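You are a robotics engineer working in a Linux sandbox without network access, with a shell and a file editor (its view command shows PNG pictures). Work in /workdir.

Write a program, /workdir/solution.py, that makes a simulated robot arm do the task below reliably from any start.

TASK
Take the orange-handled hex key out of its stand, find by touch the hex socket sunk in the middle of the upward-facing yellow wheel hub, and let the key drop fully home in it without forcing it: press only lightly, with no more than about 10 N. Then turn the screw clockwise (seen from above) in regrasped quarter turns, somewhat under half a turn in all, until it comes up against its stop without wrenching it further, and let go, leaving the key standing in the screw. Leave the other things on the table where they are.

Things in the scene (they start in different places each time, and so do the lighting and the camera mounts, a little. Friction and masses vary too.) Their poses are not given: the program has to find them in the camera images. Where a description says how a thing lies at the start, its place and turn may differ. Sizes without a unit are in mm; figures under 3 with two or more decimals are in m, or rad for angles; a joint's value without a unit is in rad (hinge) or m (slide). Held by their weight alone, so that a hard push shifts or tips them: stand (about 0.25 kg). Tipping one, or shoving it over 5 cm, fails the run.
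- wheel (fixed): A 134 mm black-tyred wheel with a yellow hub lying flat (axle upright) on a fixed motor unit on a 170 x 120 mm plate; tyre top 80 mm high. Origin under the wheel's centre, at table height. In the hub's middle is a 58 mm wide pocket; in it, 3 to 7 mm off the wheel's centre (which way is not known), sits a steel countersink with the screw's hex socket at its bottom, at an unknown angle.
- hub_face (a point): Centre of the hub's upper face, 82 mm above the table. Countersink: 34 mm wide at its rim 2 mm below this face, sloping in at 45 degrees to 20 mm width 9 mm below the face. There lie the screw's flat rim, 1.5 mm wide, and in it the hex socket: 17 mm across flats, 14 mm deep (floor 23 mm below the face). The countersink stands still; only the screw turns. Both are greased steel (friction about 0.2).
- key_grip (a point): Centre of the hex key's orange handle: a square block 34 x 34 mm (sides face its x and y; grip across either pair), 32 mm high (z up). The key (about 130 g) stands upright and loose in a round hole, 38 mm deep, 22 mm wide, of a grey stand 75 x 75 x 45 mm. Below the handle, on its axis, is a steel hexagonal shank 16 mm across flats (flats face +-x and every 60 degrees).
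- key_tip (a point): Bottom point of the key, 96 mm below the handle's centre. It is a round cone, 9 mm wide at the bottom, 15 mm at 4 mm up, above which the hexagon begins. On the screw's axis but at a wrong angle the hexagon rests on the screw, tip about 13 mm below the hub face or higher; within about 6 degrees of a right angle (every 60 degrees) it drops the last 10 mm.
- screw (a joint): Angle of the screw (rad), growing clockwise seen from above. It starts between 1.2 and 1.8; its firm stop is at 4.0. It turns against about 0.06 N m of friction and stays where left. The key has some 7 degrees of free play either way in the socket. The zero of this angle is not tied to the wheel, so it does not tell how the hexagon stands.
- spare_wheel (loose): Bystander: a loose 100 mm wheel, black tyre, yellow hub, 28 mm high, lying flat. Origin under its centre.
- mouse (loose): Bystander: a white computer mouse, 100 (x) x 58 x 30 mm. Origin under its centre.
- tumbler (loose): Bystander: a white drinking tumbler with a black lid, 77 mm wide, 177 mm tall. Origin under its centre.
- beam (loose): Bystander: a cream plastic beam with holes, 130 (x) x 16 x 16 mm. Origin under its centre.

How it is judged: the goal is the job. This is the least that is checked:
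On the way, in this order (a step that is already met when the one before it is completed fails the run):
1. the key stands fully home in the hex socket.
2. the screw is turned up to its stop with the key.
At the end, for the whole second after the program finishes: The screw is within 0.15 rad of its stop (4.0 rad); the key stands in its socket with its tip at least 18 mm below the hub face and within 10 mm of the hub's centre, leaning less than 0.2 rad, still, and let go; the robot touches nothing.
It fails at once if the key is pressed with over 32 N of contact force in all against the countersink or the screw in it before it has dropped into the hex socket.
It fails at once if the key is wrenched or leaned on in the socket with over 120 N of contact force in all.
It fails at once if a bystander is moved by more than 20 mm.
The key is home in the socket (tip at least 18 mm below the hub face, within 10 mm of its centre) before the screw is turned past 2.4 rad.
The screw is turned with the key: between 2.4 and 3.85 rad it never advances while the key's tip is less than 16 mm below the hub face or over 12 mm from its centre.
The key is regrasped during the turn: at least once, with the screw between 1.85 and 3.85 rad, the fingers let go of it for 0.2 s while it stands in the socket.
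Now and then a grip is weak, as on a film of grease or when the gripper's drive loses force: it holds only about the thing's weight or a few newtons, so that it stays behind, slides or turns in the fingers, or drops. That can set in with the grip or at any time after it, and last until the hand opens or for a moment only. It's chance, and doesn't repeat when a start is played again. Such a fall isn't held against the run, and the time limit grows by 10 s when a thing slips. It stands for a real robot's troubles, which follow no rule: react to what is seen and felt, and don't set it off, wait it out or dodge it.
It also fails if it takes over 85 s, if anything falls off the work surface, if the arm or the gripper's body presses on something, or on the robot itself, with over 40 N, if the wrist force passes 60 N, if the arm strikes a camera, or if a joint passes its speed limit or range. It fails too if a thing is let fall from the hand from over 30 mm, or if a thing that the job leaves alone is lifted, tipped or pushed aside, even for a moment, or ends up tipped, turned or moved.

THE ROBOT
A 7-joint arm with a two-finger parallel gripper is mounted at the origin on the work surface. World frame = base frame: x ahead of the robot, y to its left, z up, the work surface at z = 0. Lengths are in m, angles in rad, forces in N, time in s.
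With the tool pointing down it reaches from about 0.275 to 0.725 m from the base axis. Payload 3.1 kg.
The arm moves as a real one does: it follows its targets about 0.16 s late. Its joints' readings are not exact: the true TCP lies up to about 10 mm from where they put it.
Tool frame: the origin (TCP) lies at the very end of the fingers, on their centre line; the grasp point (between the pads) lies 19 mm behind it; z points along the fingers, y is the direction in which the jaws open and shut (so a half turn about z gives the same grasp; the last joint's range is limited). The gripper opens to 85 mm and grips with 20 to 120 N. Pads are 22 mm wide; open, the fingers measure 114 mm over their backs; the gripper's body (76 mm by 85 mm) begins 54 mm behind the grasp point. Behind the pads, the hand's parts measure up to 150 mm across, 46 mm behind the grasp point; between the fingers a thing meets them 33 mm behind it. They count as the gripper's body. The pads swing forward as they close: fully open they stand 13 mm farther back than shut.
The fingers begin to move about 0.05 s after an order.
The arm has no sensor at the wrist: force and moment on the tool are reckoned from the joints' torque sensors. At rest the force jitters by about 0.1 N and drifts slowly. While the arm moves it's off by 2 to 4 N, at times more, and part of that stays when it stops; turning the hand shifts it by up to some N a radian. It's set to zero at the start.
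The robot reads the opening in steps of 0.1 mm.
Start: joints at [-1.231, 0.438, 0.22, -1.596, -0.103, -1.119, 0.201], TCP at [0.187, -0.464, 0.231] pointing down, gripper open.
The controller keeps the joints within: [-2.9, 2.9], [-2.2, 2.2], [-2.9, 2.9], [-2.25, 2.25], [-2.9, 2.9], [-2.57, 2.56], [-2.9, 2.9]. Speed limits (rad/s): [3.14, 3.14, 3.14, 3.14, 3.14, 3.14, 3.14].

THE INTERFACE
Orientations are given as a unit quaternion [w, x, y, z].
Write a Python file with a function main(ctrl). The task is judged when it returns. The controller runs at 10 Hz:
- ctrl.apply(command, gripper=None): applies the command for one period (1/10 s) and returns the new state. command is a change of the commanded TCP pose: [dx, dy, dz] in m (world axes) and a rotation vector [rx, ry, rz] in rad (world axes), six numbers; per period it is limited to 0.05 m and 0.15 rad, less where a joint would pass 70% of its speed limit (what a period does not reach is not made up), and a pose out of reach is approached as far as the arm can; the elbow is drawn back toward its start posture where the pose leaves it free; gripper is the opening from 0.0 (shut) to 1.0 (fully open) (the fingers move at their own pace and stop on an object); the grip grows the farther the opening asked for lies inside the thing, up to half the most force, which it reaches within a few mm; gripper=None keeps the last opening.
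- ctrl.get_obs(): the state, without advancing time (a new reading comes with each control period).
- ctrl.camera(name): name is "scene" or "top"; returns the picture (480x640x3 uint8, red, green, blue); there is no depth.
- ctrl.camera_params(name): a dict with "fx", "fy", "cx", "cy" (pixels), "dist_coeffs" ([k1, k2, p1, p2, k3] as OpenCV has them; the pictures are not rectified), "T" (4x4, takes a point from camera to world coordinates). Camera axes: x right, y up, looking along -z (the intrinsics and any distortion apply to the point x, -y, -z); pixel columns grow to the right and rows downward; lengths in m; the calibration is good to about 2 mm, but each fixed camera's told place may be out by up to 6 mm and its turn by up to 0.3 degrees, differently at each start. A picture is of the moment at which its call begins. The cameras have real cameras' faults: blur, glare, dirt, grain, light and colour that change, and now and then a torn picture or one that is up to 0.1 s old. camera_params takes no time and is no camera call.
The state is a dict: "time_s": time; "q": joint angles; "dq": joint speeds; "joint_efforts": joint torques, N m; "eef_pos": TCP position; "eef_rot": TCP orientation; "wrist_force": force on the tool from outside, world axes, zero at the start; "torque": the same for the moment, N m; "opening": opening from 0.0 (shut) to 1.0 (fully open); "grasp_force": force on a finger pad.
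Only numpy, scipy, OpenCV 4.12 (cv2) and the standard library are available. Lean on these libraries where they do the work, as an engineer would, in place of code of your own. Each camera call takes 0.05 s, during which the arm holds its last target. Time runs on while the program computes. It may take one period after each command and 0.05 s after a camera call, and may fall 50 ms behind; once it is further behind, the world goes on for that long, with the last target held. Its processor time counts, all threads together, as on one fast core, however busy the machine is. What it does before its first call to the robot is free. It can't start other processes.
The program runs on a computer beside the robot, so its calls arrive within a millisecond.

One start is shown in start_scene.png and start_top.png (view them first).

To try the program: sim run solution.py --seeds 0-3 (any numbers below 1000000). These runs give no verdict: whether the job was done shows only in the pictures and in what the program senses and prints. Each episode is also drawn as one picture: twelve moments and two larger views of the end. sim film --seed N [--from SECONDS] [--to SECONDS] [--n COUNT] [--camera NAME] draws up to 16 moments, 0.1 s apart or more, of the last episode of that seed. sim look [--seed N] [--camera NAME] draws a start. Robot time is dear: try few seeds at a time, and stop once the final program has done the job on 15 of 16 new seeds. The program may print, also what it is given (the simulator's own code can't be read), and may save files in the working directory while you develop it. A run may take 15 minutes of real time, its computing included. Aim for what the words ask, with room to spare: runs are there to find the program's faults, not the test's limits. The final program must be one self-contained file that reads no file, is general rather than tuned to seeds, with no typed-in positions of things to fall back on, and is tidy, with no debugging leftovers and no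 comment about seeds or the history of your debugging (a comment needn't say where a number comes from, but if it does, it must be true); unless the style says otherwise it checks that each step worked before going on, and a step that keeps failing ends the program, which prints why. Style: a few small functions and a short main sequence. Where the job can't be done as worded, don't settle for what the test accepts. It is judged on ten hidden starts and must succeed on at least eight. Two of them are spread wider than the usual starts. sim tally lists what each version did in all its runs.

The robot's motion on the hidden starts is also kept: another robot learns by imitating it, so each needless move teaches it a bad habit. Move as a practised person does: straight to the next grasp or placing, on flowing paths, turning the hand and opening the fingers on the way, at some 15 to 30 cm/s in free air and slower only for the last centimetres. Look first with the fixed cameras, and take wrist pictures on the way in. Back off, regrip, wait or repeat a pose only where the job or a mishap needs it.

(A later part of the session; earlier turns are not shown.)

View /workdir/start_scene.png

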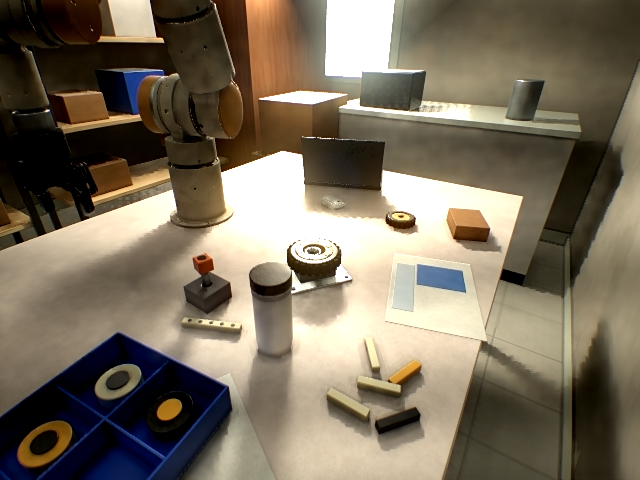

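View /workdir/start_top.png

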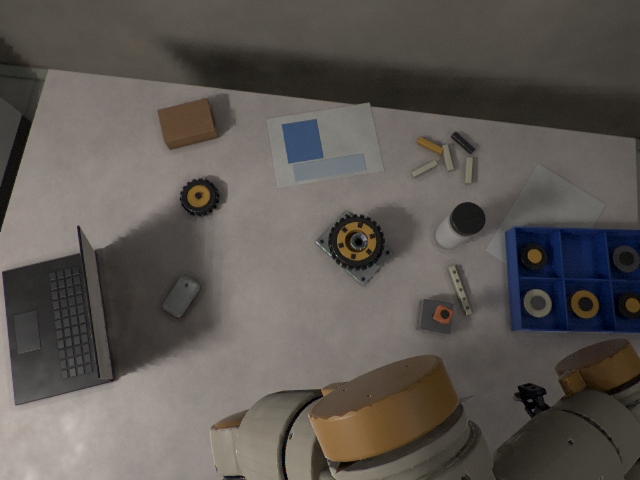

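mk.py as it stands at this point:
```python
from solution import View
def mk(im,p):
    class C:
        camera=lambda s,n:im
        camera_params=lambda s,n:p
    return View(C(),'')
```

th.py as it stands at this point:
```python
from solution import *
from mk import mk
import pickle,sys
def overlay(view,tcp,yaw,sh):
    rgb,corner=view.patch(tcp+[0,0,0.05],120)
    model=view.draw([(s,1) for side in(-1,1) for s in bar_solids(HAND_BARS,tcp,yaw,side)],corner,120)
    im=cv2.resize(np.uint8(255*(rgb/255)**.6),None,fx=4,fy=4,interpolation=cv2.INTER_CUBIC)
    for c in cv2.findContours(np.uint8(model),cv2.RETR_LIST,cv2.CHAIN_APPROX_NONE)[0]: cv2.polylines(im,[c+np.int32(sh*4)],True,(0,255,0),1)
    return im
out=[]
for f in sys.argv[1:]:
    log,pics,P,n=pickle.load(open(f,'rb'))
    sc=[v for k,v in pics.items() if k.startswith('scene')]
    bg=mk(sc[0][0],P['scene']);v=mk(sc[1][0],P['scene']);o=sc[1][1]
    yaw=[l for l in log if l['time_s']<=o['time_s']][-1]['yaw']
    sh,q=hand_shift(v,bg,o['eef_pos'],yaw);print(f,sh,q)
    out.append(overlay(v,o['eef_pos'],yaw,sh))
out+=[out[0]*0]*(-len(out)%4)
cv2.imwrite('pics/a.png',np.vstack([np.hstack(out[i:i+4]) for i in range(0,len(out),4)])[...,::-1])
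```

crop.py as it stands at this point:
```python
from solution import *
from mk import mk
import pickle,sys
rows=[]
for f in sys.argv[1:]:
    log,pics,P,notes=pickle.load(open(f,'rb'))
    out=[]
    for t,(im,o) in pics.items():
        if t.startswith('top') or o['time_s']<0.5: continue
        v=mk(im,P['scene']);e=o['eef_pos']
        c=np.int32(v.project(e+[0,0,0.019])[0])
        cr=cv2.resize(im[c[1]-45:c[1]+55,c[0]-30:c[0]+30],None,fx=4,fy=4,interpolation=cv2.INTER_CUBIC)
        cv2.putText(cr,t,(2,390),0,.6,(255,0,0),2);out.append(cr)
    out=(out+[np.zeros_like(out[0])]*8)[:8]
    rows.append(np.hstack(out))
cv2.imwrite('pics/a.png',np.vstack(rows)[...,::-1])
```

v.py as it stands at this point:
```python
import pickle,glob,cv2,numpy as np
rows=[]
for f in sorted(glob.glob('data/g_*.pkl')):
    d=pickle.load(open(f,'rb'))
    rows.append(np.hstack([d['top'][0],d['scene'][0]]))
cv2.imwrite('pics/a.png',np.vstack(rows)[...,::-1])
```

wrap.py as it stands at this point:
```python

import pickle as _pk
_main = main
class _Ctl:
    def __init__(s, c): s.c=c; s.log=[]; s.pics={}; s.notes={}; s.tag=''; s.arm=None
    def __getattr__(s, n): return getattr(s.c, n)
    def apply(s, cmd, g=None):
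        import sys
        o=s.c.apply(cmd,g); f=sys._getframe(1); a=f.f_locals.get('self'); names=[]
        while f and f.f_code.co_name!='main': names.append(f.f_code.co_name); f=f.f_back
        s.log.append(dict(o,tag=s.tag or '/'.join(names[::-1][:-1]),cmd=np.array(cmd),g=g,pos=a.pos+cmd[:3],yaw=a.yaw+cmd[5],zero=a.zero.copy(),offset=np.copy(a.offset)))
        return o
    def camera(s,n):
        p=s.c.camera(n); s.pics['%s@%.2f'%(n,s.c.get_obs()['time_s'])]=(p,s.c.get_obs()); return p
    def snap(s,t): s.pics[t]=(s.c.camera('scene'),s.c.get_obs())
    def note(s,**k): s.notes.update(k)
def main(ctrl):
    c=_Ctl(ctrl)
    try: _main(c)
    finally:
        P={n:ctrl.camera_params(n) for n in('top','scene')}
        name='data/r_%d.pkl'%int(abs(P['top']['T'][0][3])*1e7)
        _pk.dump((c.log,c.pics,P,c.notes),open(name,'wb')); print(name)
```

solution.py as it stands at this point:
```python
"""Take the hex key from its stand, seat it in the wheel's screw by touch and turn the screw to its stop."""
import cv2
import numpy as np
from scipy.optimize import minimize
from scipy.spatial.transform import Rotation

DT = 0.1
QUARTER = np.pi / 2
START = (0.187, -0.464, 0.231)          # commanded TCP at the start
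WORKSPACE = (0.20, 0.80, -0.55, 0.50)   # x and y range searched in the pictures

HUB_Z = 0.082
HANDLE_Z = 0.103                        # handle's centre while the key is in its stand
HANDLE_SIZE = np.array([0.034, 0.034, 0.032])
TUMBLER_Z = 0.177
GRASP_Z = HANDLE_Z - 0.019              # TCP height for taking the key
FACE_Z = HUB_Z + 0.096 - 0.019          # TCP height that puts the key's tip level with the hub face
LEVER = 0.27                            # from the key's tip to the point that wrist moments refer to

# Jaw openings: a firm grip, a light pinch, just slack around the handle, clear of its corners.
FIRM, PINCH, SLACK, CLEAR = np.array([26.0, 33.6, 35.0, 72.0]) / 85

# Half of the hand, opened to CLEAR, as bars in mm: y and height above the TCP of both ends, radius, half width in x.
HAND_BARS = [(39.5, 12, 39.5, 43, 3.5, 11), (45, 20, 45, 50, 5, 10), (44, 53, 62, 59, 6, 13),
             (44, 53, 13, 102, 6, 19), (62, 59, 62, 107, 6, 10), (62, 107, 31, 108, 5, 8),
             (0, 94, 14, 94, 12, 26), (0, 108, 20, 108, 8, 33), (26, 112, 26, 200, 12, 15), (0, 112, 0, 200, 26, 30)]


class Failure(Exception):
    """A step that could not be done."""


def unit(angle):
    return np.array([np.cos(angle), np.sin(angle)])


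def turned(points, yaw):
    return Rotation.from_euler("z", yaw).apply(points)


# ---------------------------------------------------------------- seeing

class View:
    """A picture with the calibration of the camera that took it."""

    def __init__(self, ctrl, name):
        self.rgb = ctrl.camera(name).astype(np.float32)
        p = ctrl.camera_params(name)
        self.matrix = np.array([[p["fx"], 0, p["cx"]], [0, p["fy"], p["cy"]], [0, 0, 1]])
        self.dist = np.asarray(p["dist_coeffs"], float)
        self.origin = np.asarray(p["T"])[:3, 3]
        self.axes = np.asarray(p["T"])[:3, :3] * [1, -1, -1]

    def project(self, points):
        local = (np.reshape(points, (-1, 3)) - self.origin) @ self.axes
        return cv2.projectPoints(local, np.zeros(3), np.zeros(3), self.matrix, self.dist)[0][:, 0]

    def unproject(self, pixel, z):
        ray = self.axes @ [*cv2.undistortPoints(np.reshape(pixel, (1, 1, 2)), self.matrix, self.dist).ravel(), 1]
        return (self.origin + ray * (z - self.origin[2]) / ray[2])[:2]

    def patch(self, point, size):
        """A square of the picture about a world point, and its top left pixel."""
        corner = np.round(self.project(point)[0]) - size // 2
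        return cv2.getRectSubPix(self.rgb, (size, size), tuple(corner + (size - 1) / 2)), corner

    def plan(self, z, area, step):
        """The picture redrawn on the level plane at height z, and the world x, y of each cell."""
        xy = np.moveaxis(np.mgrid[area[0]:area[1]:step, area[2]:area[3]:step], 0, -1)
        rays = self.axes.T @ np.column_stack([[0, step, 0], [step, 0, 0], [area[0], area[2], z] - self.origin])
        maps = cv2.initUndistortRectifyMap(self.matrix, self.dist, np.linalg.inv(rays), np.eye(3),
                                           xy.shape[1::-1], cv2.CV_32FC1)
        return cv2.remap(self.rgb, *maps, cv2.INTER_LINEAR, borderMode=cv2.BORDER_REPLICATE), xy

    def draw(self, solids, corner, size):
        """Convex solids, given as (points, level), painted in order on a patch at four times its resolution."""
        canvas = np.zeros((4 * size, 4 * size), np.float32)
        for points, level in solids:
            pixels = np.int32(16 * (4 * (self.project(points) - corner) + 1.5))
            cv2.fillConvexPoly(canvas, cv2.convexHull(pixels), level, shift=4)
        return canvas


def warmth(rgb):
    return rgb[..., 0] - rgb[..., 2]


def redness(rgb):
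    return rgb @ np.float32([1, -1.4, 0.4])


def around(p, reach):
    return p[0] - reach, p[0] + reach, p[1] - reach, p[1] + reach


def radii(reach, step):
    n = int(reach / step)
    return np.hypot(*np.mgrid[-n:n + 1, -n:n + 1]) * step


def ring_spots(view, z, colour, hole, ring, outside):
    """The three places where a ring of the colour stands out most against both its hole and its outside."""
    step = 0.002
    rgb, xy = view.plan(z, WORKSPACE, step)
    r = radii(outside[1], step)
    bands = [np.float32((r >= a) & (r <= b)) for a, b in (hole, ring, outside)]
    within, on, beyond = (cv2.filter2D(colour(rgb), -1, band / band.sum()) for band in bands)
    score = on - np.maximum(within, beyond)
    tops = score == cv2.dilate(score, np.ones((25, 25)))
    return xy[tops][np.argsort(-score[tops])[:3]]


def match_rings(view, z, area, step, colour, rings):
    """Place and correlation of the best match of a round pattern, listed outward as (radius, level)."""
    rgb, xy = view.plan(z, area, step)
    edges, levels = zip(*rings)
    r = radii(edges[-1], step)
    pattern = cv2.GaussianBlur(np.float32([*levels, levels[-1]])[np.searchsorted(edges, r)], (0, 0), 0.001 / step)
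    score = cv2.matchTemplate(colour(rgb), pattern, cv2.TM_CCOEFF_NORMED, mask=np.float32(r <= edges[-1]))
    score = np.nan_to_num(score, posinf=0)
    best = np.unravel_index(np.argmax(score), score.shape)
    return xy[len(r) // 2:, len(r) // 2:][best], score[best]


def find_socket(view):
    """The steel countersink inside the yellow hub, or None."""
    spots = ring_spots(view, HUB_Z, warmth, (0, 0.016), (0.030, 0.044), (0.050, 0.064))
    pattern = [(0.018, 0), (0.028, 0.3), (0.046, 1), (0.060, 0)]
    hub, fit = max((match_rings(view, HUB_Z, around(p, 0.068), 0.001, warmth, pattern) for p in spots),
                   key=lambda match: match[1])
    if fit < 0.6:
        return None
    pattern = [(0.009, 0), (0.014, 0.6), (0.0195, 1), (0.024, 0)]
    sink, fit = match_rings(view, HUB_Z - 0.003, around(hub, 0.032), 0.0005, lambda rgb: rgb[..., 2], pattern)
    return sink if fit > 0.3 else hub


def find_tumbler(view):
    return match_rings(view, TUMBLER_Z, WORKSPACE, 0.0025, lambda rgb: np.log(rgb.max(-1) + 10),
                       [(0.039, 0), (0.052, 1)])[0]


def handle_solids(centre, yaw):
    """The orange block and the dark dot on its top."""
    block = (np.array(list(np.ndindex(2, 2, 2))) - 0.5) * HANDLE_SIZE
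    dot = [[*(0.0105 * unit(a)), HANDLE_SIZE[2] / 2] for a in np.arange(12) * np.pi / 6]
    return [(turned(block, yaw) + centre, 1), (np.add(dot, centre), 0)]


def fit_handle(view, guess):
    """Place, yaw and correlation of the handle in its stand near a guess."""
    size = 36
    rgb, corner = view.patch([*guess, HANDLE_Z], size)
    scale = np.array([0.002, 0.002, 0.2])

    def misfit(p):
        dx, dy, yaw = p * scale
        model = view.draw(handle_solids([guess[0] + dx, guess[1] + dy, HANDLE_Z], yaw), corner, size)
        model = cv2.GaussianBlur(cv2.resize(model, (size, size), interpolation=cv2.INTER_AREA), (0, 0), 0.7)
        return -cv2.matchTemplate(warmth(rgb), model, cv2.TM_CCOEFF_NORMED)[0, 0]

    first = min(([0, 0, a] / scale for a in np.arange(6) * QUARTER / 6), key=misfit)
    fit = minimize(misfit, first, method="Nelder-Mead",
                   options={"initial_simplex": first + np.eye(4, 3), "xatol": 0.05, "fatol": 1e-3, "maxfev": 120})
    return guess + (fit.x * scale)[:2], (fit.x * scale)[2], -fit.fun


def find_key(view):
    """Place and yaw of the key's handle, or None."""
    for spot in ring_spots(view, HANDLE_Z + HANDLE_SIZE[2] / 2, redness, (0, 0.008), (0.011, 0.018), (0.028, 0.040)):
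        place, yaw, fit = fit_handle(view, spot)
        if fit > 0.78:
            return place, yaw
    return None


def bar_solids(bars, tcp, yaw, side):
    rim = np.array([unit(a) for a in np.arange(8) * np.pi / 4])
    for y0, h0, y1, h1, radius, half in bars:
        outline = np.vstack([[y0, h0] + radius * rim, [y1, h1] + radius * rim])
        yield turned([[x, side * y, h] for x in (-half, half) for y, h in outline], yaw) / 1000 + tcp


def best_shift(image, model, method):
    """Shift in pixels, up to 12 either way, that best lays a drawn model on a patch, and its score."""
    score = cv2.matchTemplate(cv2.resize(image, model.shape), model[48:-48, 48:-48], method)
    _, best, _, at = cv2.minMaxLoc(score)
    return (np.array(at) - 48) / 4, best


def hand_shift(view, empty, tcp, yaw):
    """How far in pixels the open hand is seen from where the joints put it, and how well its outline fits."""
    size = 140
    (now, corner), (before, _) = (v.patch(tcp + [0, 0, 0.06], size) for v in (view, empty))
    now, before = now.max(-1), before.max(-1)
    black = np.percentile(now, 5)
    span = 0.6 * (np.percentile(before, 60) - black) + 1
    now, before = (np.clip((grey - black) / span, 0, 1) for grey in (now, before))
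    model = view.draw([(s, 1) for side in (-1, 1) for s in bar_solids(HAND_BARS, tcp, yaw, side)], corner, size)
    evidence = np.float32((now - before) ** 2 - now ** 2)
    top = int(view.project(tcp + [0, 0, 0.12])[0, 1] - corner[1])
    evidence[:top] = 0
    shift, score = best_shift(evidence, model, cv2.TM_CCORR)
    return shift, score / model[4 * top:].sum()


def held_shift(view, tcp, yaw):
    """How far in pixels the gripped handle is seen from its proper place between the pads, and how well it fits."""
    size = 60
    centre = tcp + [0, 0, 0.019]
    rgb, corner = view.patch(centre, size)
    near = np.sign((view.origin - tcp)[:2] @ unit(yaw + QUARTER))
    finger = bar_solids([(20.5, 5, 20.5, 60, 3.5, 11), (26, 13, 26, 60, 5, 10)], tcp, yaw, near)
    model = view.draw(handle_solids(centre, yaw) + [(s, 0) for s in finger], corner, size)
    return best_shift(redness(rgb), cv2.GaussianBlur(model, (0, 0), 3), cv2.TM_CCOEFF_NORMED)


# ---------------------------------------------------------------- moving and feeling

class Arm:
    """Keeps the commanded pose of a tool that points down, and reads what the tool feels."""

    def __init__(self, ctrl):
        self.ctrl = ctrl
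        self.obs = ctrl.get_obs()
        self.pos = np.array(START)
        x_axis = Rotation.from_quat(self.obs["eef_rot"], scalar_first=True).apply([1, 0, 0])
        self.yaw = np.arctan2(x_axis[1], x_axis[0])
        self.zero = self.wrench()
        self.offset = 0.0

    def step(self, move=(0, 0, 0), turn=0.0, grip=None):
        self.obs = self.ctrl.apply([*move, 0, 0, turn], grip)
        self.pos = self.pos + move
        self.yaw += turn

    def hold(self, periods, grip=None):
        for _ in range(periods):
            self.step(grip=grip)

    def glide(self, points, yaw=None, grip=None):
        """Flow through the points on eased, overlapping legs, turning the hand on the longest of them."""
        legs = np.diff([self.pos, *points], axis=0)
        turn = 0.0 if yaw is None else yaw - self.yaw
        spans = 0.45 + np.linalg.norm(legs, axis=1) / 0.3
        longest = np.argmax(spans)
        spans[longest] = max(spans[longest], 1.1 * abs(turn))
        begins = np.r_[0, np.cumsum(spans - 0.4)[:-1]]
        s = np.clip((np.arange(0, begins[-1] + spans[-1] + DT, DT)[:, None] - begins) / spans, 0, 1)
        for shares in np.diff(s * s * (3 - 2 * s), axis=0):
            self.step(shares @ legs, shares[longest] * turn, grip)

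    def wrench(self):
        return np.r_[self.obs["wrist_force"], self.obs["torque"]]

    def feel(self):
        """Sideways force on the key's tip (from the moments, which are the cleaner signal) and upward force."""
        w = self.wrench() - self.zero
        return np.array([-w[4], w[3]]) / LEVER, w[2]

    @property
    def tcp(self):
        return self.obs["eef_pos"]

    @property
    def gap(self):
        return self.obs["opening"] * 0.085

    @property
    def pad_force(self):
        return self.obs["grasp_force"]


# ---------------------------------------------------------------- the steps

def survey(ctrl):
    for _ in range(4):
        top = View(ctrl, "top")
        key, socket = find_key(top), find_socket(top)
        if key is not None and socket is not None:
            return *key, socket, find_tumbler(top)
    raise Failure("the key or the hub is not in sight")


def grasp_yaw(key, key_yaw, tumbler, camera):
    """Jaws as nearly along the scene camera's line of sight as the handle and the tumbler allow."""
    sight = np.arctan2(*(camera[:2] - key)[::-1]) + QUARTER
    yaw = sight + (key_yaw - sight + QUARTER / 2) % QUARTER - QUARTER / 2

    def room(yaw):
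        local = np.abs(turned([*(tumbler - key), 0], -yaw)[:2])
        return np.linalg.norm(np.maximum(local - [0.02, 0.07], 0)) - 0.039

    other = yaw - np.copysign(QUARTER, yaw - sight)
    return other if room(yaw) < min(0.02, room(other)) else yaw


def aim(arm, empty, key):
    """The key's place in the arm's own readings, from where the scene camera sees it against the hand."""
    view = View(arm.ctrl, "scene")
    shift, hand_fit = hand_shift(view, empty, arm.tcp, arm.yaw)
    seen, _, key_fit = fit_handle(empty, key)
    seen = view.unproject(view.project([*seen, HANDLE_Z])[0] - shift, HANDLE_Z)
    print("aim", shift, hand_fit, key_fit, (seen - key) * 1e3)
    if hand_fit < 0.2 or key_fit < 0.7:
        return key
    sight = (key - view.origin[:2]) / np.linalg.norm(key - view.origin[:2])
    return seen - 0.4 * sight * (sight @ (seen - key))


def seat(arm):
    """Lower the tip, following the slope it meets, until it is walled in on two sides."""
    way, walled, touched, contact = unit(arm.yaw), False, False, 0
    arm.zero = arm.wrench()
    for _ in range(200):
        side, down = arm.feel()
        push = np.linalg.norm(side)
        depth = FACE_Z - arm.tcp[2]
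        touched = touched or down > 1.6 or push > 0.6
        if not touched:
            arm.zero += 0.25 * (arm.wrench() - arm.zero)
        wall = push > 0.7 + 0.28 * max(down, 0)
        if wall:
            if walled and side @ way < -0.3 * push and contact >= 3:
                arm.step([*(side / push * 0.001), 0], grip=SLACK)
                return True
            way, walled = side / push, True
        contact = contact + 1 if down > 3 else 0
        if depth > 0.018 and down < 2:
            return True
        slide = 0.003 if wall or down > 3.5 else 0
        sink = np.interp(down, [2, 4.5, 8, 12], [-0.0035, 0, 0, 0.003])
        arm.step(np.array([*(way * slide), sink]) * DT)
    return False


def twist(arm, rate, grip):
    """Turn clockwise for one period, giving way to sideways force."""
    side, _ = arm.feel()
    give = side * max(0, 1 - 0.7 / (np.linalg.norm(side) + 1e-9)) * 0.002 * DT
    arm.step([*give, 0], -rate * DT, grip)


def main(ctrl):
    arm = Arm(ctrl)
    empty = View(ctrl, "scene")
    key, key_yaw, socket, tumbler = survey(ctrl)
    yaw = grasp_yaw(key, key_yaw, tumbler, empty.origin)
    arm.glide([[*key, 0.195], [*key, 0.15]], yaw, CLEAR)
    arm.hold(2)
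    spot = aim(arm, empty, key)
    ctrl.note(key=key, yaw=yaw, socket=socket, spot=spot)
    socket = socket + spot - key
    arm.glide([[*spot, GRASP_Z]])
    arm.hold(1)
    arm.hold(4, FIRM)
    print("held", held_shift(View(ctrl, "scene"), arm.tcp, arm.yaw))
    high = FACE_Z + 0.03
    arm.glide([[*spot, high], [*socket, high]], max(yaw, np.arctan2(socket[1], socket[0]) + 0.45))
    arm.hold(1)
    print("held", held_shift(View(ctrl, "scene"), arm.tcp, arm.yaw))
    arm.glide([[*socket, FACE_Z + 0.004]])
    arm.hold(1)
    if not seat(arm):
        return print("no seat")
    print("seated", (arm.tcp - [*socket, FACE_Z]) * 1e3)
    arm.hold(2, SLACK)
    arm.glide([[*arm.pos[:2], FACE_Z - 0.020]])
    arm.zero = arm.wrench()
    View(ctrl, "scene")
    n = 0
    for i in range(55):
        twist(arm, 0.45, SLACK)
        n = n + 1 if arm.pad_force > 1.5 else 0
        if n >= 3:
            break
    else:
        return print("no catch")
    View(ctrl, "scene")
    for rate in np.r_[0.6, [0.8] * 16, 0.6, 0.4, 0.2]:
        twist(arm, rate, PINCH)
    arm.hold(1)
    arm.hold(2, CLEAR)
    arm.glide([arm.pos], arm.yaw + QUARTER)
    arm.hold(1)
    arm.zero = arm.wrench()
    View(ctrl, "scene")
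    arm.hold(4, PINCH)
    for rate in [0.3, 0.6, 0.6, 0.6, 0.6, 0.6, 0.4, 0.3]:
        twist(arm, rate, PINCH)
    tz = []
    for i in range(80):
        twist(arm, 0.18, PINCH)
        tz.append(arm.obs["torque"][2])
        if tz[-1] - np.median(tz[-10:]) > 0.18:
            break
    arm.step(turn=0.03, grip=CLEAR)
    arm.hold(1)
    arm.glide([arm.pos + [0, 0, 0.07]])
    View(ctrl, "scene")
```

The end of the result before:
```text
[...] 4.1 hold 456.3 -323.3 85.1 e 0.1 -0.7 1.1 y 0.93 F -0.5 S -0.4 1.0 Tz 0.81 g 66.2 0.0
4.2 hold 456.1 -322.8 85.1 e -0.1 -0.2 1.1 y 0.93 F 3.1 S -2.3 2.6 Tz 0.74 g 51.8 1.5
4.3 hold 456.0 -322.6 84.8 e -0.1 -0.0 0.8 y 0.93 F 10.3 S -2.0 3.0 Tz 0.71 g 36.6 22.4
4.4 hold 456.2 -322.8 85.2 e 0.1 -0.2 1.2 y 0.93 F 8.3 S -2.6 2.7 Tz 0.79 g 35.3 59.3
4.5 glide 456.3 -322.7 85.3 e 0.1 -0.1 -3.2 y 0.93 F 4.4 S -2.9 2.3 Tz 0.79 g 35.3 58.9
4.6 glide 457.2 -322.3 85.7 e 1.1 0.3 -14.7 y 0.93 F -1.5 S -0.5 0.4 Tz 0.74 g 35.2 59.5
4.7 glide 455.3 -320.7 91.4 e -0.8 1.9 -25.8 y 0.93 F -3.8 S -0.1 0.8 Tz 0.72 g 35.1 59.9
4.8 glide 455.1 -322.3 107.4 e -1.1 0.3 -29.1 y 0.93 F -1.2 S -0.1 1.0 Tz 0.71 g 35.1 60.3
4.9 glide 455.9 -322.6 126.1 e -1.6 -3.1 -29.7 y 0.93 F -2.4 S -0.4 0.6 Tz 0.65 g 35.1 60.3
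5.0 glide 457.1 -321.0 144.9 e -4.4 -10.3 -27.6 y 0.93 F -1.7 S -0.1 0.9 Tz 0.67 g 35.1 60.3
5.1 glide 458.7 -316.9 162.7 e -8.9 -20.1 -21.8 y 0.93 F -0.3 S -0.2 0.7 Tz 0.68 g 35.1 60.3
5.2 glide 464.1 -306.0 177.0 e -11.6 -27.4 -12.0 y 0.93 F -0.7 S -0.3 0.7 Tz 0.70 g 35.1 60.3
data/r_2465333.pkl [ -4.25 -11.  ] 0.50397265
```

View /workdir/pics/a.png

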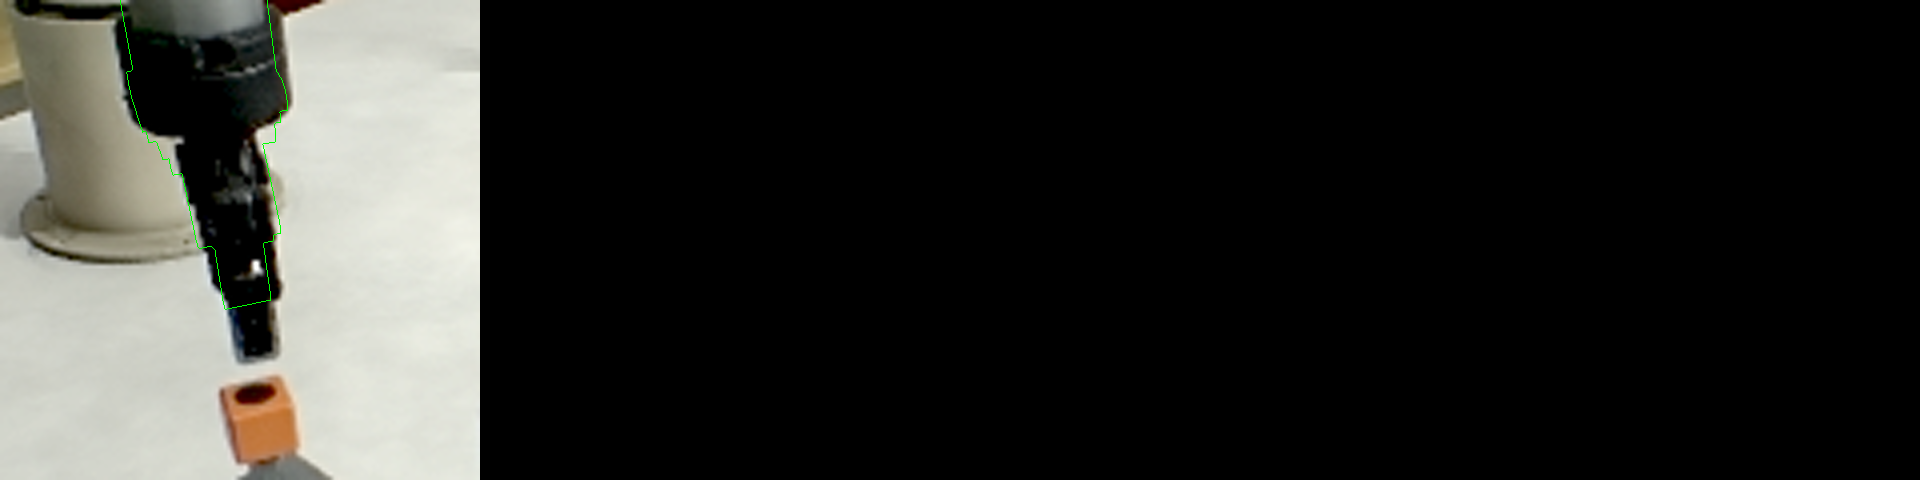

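```bash
cd /workdir; python3 - <<'E'
s=open('solution.py').read()
s=s[:s.index('def main')]+'''
def main(ctrl):
    arm = Arm(ctrl)
    View(ctrl, "scene")
    for yaw in np.arange(-0.8, 1.7, 0.35):
        arm.glide([[0.44, -0.2, 0.17]], yaw, CLEAR)
        arm.hold(3)
        View(ctrl, "scene")
'''
open('dev.py','w').write(s+open('wrap.py').read())
E
sim run dev.py --seeds 15
```

```text
seed 15: ran (9.35 s)
  peaks (forces smoothed over 0.04 s; joint_speed as a share of its limit): {'wrist_N': 1.06, 'joint_speed': 0.29}
  printed:
    data/r_2539520.pkl
seed 15 drawn, picture: /workdir/pics/film_6_15.png
1 run
```

```bash
cd /workdir; mv data/r_2539520.pkl data/sweep.pkl; cat > fitbars.py <<'E'
from solution import *
from mk import mk
import pickle
log,pics,P,n=pickle.load(open('data/sweep.pkl','rb'))
sc=list(pics.values());bg=mk(sc[0][0],P['scene']);D=[]
S=120
for im,o in sc[1:]:
    v=mk(im,P['scene']);tcp=o['eef_pos'];x=Rotation.from_quat(o['eef_rot'],scalar_first=True).apply([1,0,0]);yaw=np.arctan2(x[1],x[0])
    (now,corner),(before,_)=(w.patch(tcp+[0,0,0.06],S) for w in(v,bg));rgb=now
    now,before=now.max(-1),before.max(-1);black=np.percentile(now,5);span=.6*(np.percentile(before,60)-black)+1
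    now,before=(np.clip((g-black)/span,0,1) for g in(now,before))
    ev=np.float32((now-before)**2-now**2);ev[:int(v.project(tcp+[0,0,.125])[0,1]-corner[1])]=0
    D.append((v,tcp,yaw,corner,cv2.resize(ev,None,fx=4,fy=4),rgb))
def model(B,d,sh): return d[0].draw([(s,1) for side in(-1,1) for s in bar_solids(B,d[1],d[2],side)],d[3]-sh,S)
def score(B,sh): return sum((model(B,d,sh)*d[4]).sum() for d in D)/16
B=np.array([(39.5, 12, 39.5, 43, 3.5, 11), (45, 20, 45, 50, 5, 10), (44, 53, 62, 59, 6, 13),(44, 53, 13, 102, 6, 19), (62, 59, 62, 107, 6, 10), (62, 107, 31, 108, 5, 8),
 (0,88,20,100,12,15),(0,125,0,200,20,33),(20,125,20,200,20,20)],float)
sh=np.zeros(2)
best=score(B,sh)
for it in range(7):
    for st in ([2,1,.5,.25]):
        for k in range(2):
            for sg in(-1,1):
                while True:
                    t=sh.copy();t[k]+=sg*st;s=score(B,t)
                    if s>best:best,sh=s,t
                    else:break
    for i in range(1,len(B)):
        for j in range(6):
            if B[i,j]==200: continue
            for sg in(-1,1):
                while True:
                    T=B.copy();T[i,j]+=sg*(2 if it<3 else 1);s=score(T,sh)
                    if s>best+.3 and T[i,4:].min()>0:best,B=s,T
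                    else:break
    print(it,best,sh)
print([tuple(float(x) for x in b) for b in B])
out=[]
for d in D:
    im=cv2.resize(np.uint8(255*(d[5]/255)**.6),None,fx=4,fy=4,interpolation=cv2.INTER_CUBIC)
    cv2.drawContours(im,cv2.findContours(np.uint8(model(B,d,sh)),cv2.RETR_LIST,cv2.CHAIN_APPROX_NONE)[0],-1,(0,255,0));out.append(im)
cv2.imwrite('pics/a.png',np.vstack([np.hstack(out[i:i+4]) for i in (0,4)])[...,::-1])
E
time python3 fitbars.py
```

View /workdir/pics/a.png

```text
0 10751.748 [-2.   1.5]
1 10861.059 [-2.   1.5]
2 10882.098 [-2.   1.5]
3 10906.246 [-2.   1.5]
4 10916.569 [-2.   1.5]
5 10918.58 [-2.   1.5]
6 10918.58 [-2.   1.5]
[(39.5, 12.0, 39.5, 43.0, 3.5, 11.0), (43.0, 20.0, 44.0, 50.0, 5.0, 6.0), (42.0, 52.0, 63.0, 59.0, 4.0, 11.0), (40.0, 60.0, 7.0, 106.0, 4.0, 17.0), (61.0, 58.0, 62.0, 105.0, 6.0, 10.0), (60.0, 99.0, 29.0, 110.0, 5.0, 6.0), (-10.0, 83.0, 27.0, 103.0, 12.0, 11.0), (-2.0, 138.0, 0.0, 200.0, 20.0, 32.0), (15.0, 127.0, 42.0, 200.0, 20.0, 12.0)]

real	0m12.682s
user	0m13.142s
sys	0m0.072s
```

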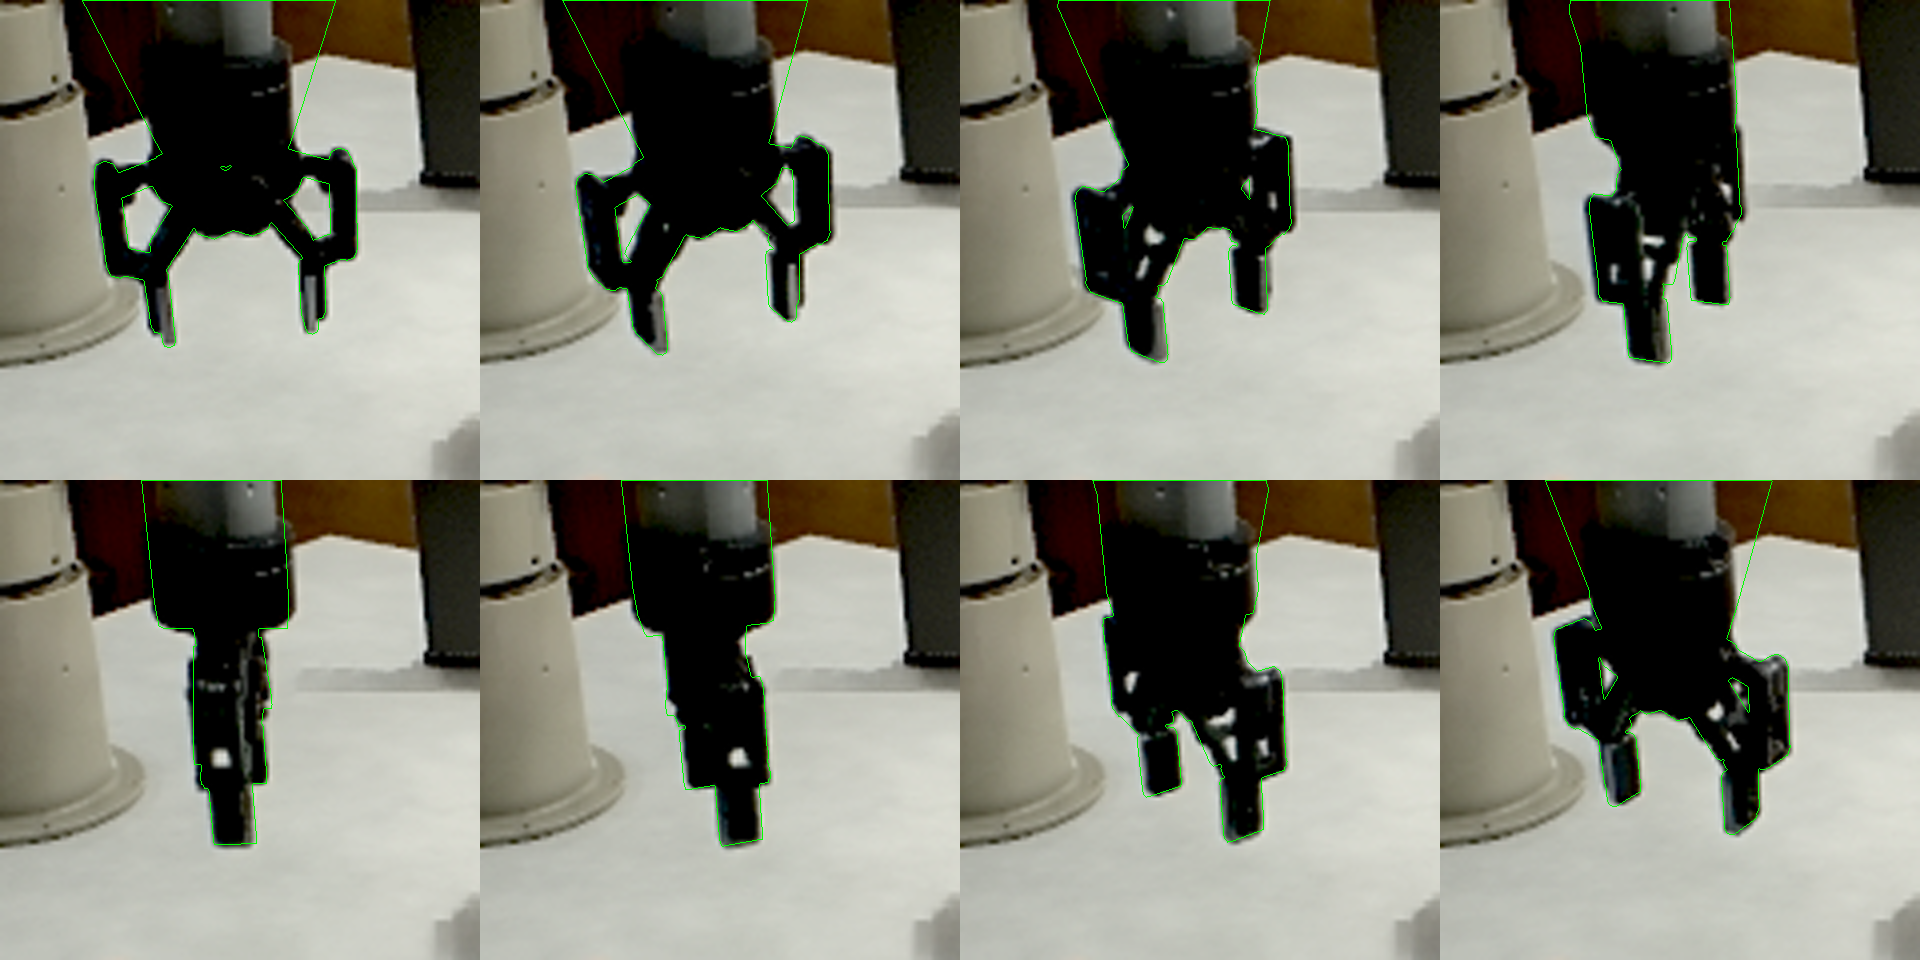

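```bash
cd /workdir; python3 - <<'E'
s=open('solution.py').read()
a=s.index('HAND_BARS = ');b=s.index('class Failure')
s=s[:a]+'''HAND_BARS = [(39.5, 12, 39.5, 43, 3.5, 11), (43, 20, 44, 50, 5, 6), (42, 52, 63, 59, 4, 11), (40, 60, 7, 106, 4, 17),
             (61, 58, 62, 105, 6, 10), (60, 99, 29, 110, 5, 6), (0, 86, 27, 103, 12, 11), (0, 110, 15, 127, 20, 12)]


'''+s[b:]
s=s.replace('''    model = view.draw([(s, 1) for side in (-1, 1) for s in bar_solids(HAND_BARS, tcp, yaw, side)], corner, size)
''','''    body = [[*(0.036 * unit(a)), h] for a in np.arange(12) * np.pi / 6 for h in (0.121, 0.2)] + tcp
    solids = [body, *bar_solids(HAND_BARS, tcp, yaw, 1), *bar_solids(HAND_BARS, tcp, yaw, -1)]
    model = view.draw([(solid, 1) for solid in solids], corner, size)
''')
s=s.replace("[0, 0, 0.12])[0, 1]","[0, 0, 0.125])[0, 1]")
s=s.replace("FIRM, PINCH, SLACK, CLEAR = np.array([26.0, 33.6, 35.0, 72.0]) / 85","FIRM, PINCH, SLACK, CLEAR = 0.026, 0.0335, 0.036, 0.072")
s=s.replace('''        self.offset = 0.0

    def step(self, move=(0, 0, 0), turn=0.0, grip=None):
        self.obs = self.ctrl.apply([*move, 0, 0, turn], grip)
''','''        self.grip = self.gap

    def step(self, move=(0, 0, 0), turn=0.0, grip=None):
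        self.grip = grip or self.grip
        self.obs = self.ctrl.apply([*move, 0, 0, turn], min(self.grip / 0.085, 1))
''')
s=s.replace('''yaw=None, grip=None):
        """Flow through the points on eased, overlapping legs, turning the hand on the longest of them."""''','''yaw=None, grip=None, unless=lambda: False):
        """Flow through the points on eased, overlapping legs, turning on the longest. False if broken off."""''')
s=s.replace('''shares[longest] * turn, grip)
''','''shares[longest] * turn, grip)
            if unless():
                return False
        return True
''').replace("spans - 0.4)","spans - 0.35)")
s=s[:s.index('def seat(')]+'''def seat(arm, face_z):
    """Lower the tip and follow the slopes it meets into the socket's mouth. False if it does not get there."""
    way, walled, touched, shallow = unit(arm.yaw), False, False, 0
    arm.zero = arm.wrench()
    for _ in range(170):
        side, down = arm.feel()
        push, depth = np.linalg.norm(side), face_z - arm.tcp[2]
        touched = touched or down > 1.6 or push > 0.6
        if not touched:
            arm.zero += 0.25 * (arm.wrench() - arm.zero)
        if depth > 0.018 and down < 2:
            return True
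        wall = push > 0.6 + 0.26 * max(down, 0)
        if wall:
            if walled and side @ way < -0.3 * push and down > 2.5 and depth > 0.008:
                return True
            way, walled = side / push, True
        shallow += down > 2.5 and depth < 0.005
        if shallow > 35:
            break
        slide = 0.003 if wall or down > 3.5 else 0
        sink = np.interp(down, [2, 4.5, 6, 10], [-0.0035, 0, 0, 0.004])
        arm.step(np.array([*(way * slide), sink]) * DT)
    return False


def twist(arm, rate, grip=None):
    """Turn clockwise for one period, giving way to sideways force."""
    side, _ = arm.feel()
    give = side * max(0, 1 - 0.9 / (np.linalg.norm(side) + 1e-9)) * 0.002
    arm.step([*(give * DT), 0], -rate * DT, grip)


def catch(arm):
    """Turn the key, standing loose between the pads, until it has dropped in and drags on the screw."""
    dragging = 0
    while dragging < 3 and arm.obs["q"][6] < 2.6:
        twist(arm, 0.45)
        dragging = dragging + 1 if arm.pad_force > 1.2 else 0
    return dragging == 3


def stroke(arm, done):
    start, rate, torques = arm.yaw, 0.3, []
    while (swept := start - arm.yaw) < QUARTER and arm.obs["q"][6] < 2.7:
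        free = min(QUARTER - swept, 2.0 - done - swept)
        rate = min(rate + 0.2, np.clip(2.5 * free, 0.2, 0.8))
        twist(arm, rate, max(arm.grip - 0.0003, PINCH) if arm.pad_force < 6 else None)
        torques.append(arm.obs["torque"][2])
        if done + swept > 1.9 and torques[-1] - np.median(torques[-10:]) > 0.2:
            return swept, True
    return swept, False


def main(ctrl):
    arm = Arm(ctrl)
    empty = View(ctrl, "scene")
    key, key_yaw, socket, tumbler = survey(ctrl)
    yaw = grasp_yaw(key, key_yaw, tumbler, empty.origin)
    arm.glide([[*key, 0.195], [*key, 0.15]], yaw, CLEAR)
    arm.hold(2)
    spot = aim(arm, empty, key)
    ctrl.note(key=key, yaw=yaw, socket=socket, spot=spot)
    socket = socket + spot - key
    arm.glide([[*spot, GRASP_Z]])
    arm.hold(1)
    arm.hold(4, FIRM)
    print("held", held_shift(View(ctrl, "scene"), arm.tcp, arm.yaw), arm.gap, arm.pad_force)
    high = FACE_Z + 0.03
    arm.glide([[*spot, high], [*socket, high]], max(yaw, np.arctan2(socket[1], socket[0]) + 0.45))
    print("held", held_shift(View(ctrl, "scene"), arm.tcp, arm.yaw), arm.gap, arm.pad_force)
    arm.glide([[*socket, FACE_Z + 0.003]])
    arm.hold(1)
    if not seat(arm, FACE_Z):
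        return print("no seat")
    print("seated", (arm.tcp - [*socket, FACE_Z]) * 1e3)
    arm.hold(2, max(SLACK, arm.gap + 0.0017))
    arm.glide([[*arm.tcp[:2], FACE_Z - 0.020]])
    arm.zero = arm.wrench()
    View(ctrl, "scene")
    y0 = arm.yaw
    if not catch(arm):
        return print("no catch")
    print("caught", y0 - arm.yaw)
    View(ctrl, "scene")
    done = 0
    for i in range(3):
        swept, stop = stroke(arm, done)
        done += swept
        print("stroke", swept, stop)
        arm.hold(2, CLEAR)
        if stop:
            break
        arm.glide([arm.pos], arm.yaw + QUARTER)
        View(ctrl, "scene")
        arm.zero = arm.wrench()
        arm.hold(3, SLACK)
    arm.glide([arm.pos + [0, 0, 0.07]])
    View(ctrl, "scene")
'''
open('solution.py','w').write(s)
E
sed -i "s/offset=np.copy(a.offset)/grip=a.grip/" wrap.py
cat > t2.py <<'E'
from solution import *
from mk import mk
import pickle
log,pics,P,n=pickle.load(open('data/sweep.pkl','rb'))
sc=list(pics.values());bg=mk(sc[0][0],P['scene'])
for im,o in sc[1:]:
    x=Rotation.from_quat(o['eef_rot'],scalar_first=True).apply([1,0,0]);print(hand_shift(mk(im,P['scene']),bg,o['eef_pos'],np.arctan2(x[1],x[0])))
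E
python3 t2.py; python3 th.py data/r_2465333.pkl
```

```text
(array([-2.25,  1.75]), np.float32(0.8816564))
(array([-1.5 ,  1.75]), np.float32(0.86812687))
(array([-2. ,  1.5]), np.float32(0.87319803))
(array([-2. ,  1.5]), np.float32(0.8158016))
(array([-2.5 , -0.25]), np.float32(0.8015265))
(array([-2.  ,  0.25]), np.float32(0.82251465))
(array([-2. ,  1.5]), np.float32(0.8051061))
(array([-2.  ,  1.75]), np.float32(0.85404396))
data/r_2465333.pkl [-1.75  0.25] 0.8115856
```

```bash
cd /workdir; cp solution.py s0.py; for h in 0.124 0.127 0.130; do for r in 0.034 0.036; do sed "s/(0.121, 0.2)/($h, 0.2)/; s/0.036 \* unit/$r * unit/" s0.py > solution.py; echo $h $r $(python3 t2.py | sed 's/(array(\[//; s/\]), np.float32.*/ |/'); done; done; cp s0.py solution.py
```

```text
0.124 0.034 -2.25, 1.75 | -1.5 , 1.75 | -2. , 1.5 | -2.25, 1.5 | -2.25, 1.25 | -2. , 1.25 | -2. , 1.5 | -2. , 1.75 |
0.124 0.036 -2.25, 1.75 | -1.5 , 1.75 | -2. , 1.5 | -2. , 1.5 | -2.25, 1. | -2., 1. | -2. , 1.5 | -2. , 1.75 |
0.127 0.034 -2.25, 1.75 | -1.5 , 1.75 | -2. , 1.5 | -2.25, 1.5 | -2.25, 2.25 | -1.75, 1.75 | -2. , 1.5 | -2. , 1.75 |
0.127 0.036 -2.25, 1.75 | -1.5 , 1.75 | -2. , 1.5 | -2.25, 1.5 | -2.25, 2. | -1.75, 1.75 | -2. , 1.75 | -2. , 1.75 |
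0.130 0.034 -2.25, 1.75 | -1.5 , 1.75 | -2. , 1.5 | -2.25, 1.5 | -2.25, 2.75 | -1.75, 1.75 | -2. , 1.5 | -2. , 1.75 |
0.130 0.036 -2.25, 1.75 | -1.5 , 1.75 | -2. , 1.5 | -2.25, 1.5 | -2.25, 2.5 | -1.75, 2. | -2. , 1.75 | -2. , 1.75 |
```

```bash
cd /workdir; sed -i "s/(0.121, 0.2)/(0.126, 0.2)/; s/0.036 \* unit/0.035 * unit/" solution.py; cat solution.py wrap.py > dev.py; sim run dev.py --seeds 1-3 | tee out.txt; python3 crop.py $(grep -o 'data/r.*pkl' out.txt)
```

View /workdir/pics/a.png

```text
seed 1: ran (30.12 s, 0.17 s of it while the program computed)
  peaks (forces smoothed over 0.04 s; joint_speed as a share of its limit): {'wrist_N': 12.58, 'joint_speed': 0.38}
  printed:
    aim [-1.25  2.5 ] 0.84146345 0.9486573934555054 [ 3.07834066 -2.93880528]
    held (array([-2.  ,  0.25]), 0.8011253476142883) 0.035918969555035124 60.1476576179266
    held (array([-2.25,  1.75]), 0.9149643778800964) 0.03581545667447306 60.263655446469784
    seated [ -0.86800811   5.43722385 -10.27828484]
    caught 0.13500000000000012
    stroke 1.5714428015199489 False
    stroke 1.4553351289188678 True
    data/r_2465333.pkl
seed 2: ran (24.82 s, 0.17 s of it while the program computed)
  peaks (forces smoothed over 0.04 s; joint_speed as a share of its limit): {'wrist_N': 13.68, 'joint_speed': 0.38}
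  printed:
    aim [-2.75  0.5 ] 0.61064065 0.9509021043777466 [-5.93301447  9.19305085]
    held (array([-2.5 , -0.75]), 0.7007250189781189) 0.034676814988290394 60.27799939736724
    held (array([-2.25, -1.25]), 0.4871028959751129) 0.034676814988290394 60.06305068731308
    seated [ -2.13902035   0.24480549 -11.74567937]
    caught 0.135
    stroke 1.571442801519949 False
    stroke 1.0753351289188675 True
    data/r_2579627.pkl
seed 3: ran (28.67 s, 0.12 s of it while the program computed)
  peaks (forces smoothed over 0.04 s; joint_speed as a share of its limit): {'wrist_N': 13.52, 'joint_speed': 0.37}
  printed:
    aim [-1.5   1.75] 0.89602005 0.8735304474830627 [-4.63336827 11.61017471]
    held (array([-0.75,  0.75]), 0.9086028337478638) 0.03374519906323185 59.249050312209874
    held (array([10.  ,  0.25]), 0.6489004492759705) 0.03374519906323185 58.37080192286521
    seated [ -1.96974644  -3.87554646 -18.2732998 ]
    caught 0.36
    stroke 1.571442801519949 False
    stroke 0.7953351289188674 True
    data/r_2709924.pkl
seed 1 drawn, picture: /workdir/pics/film_9_1.png
seed 2 drawn, picture: /workdir/pics/film_9_2.png
seed 3 drawn, picture: /workdir/pics/film_9_3.png
3 run
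```

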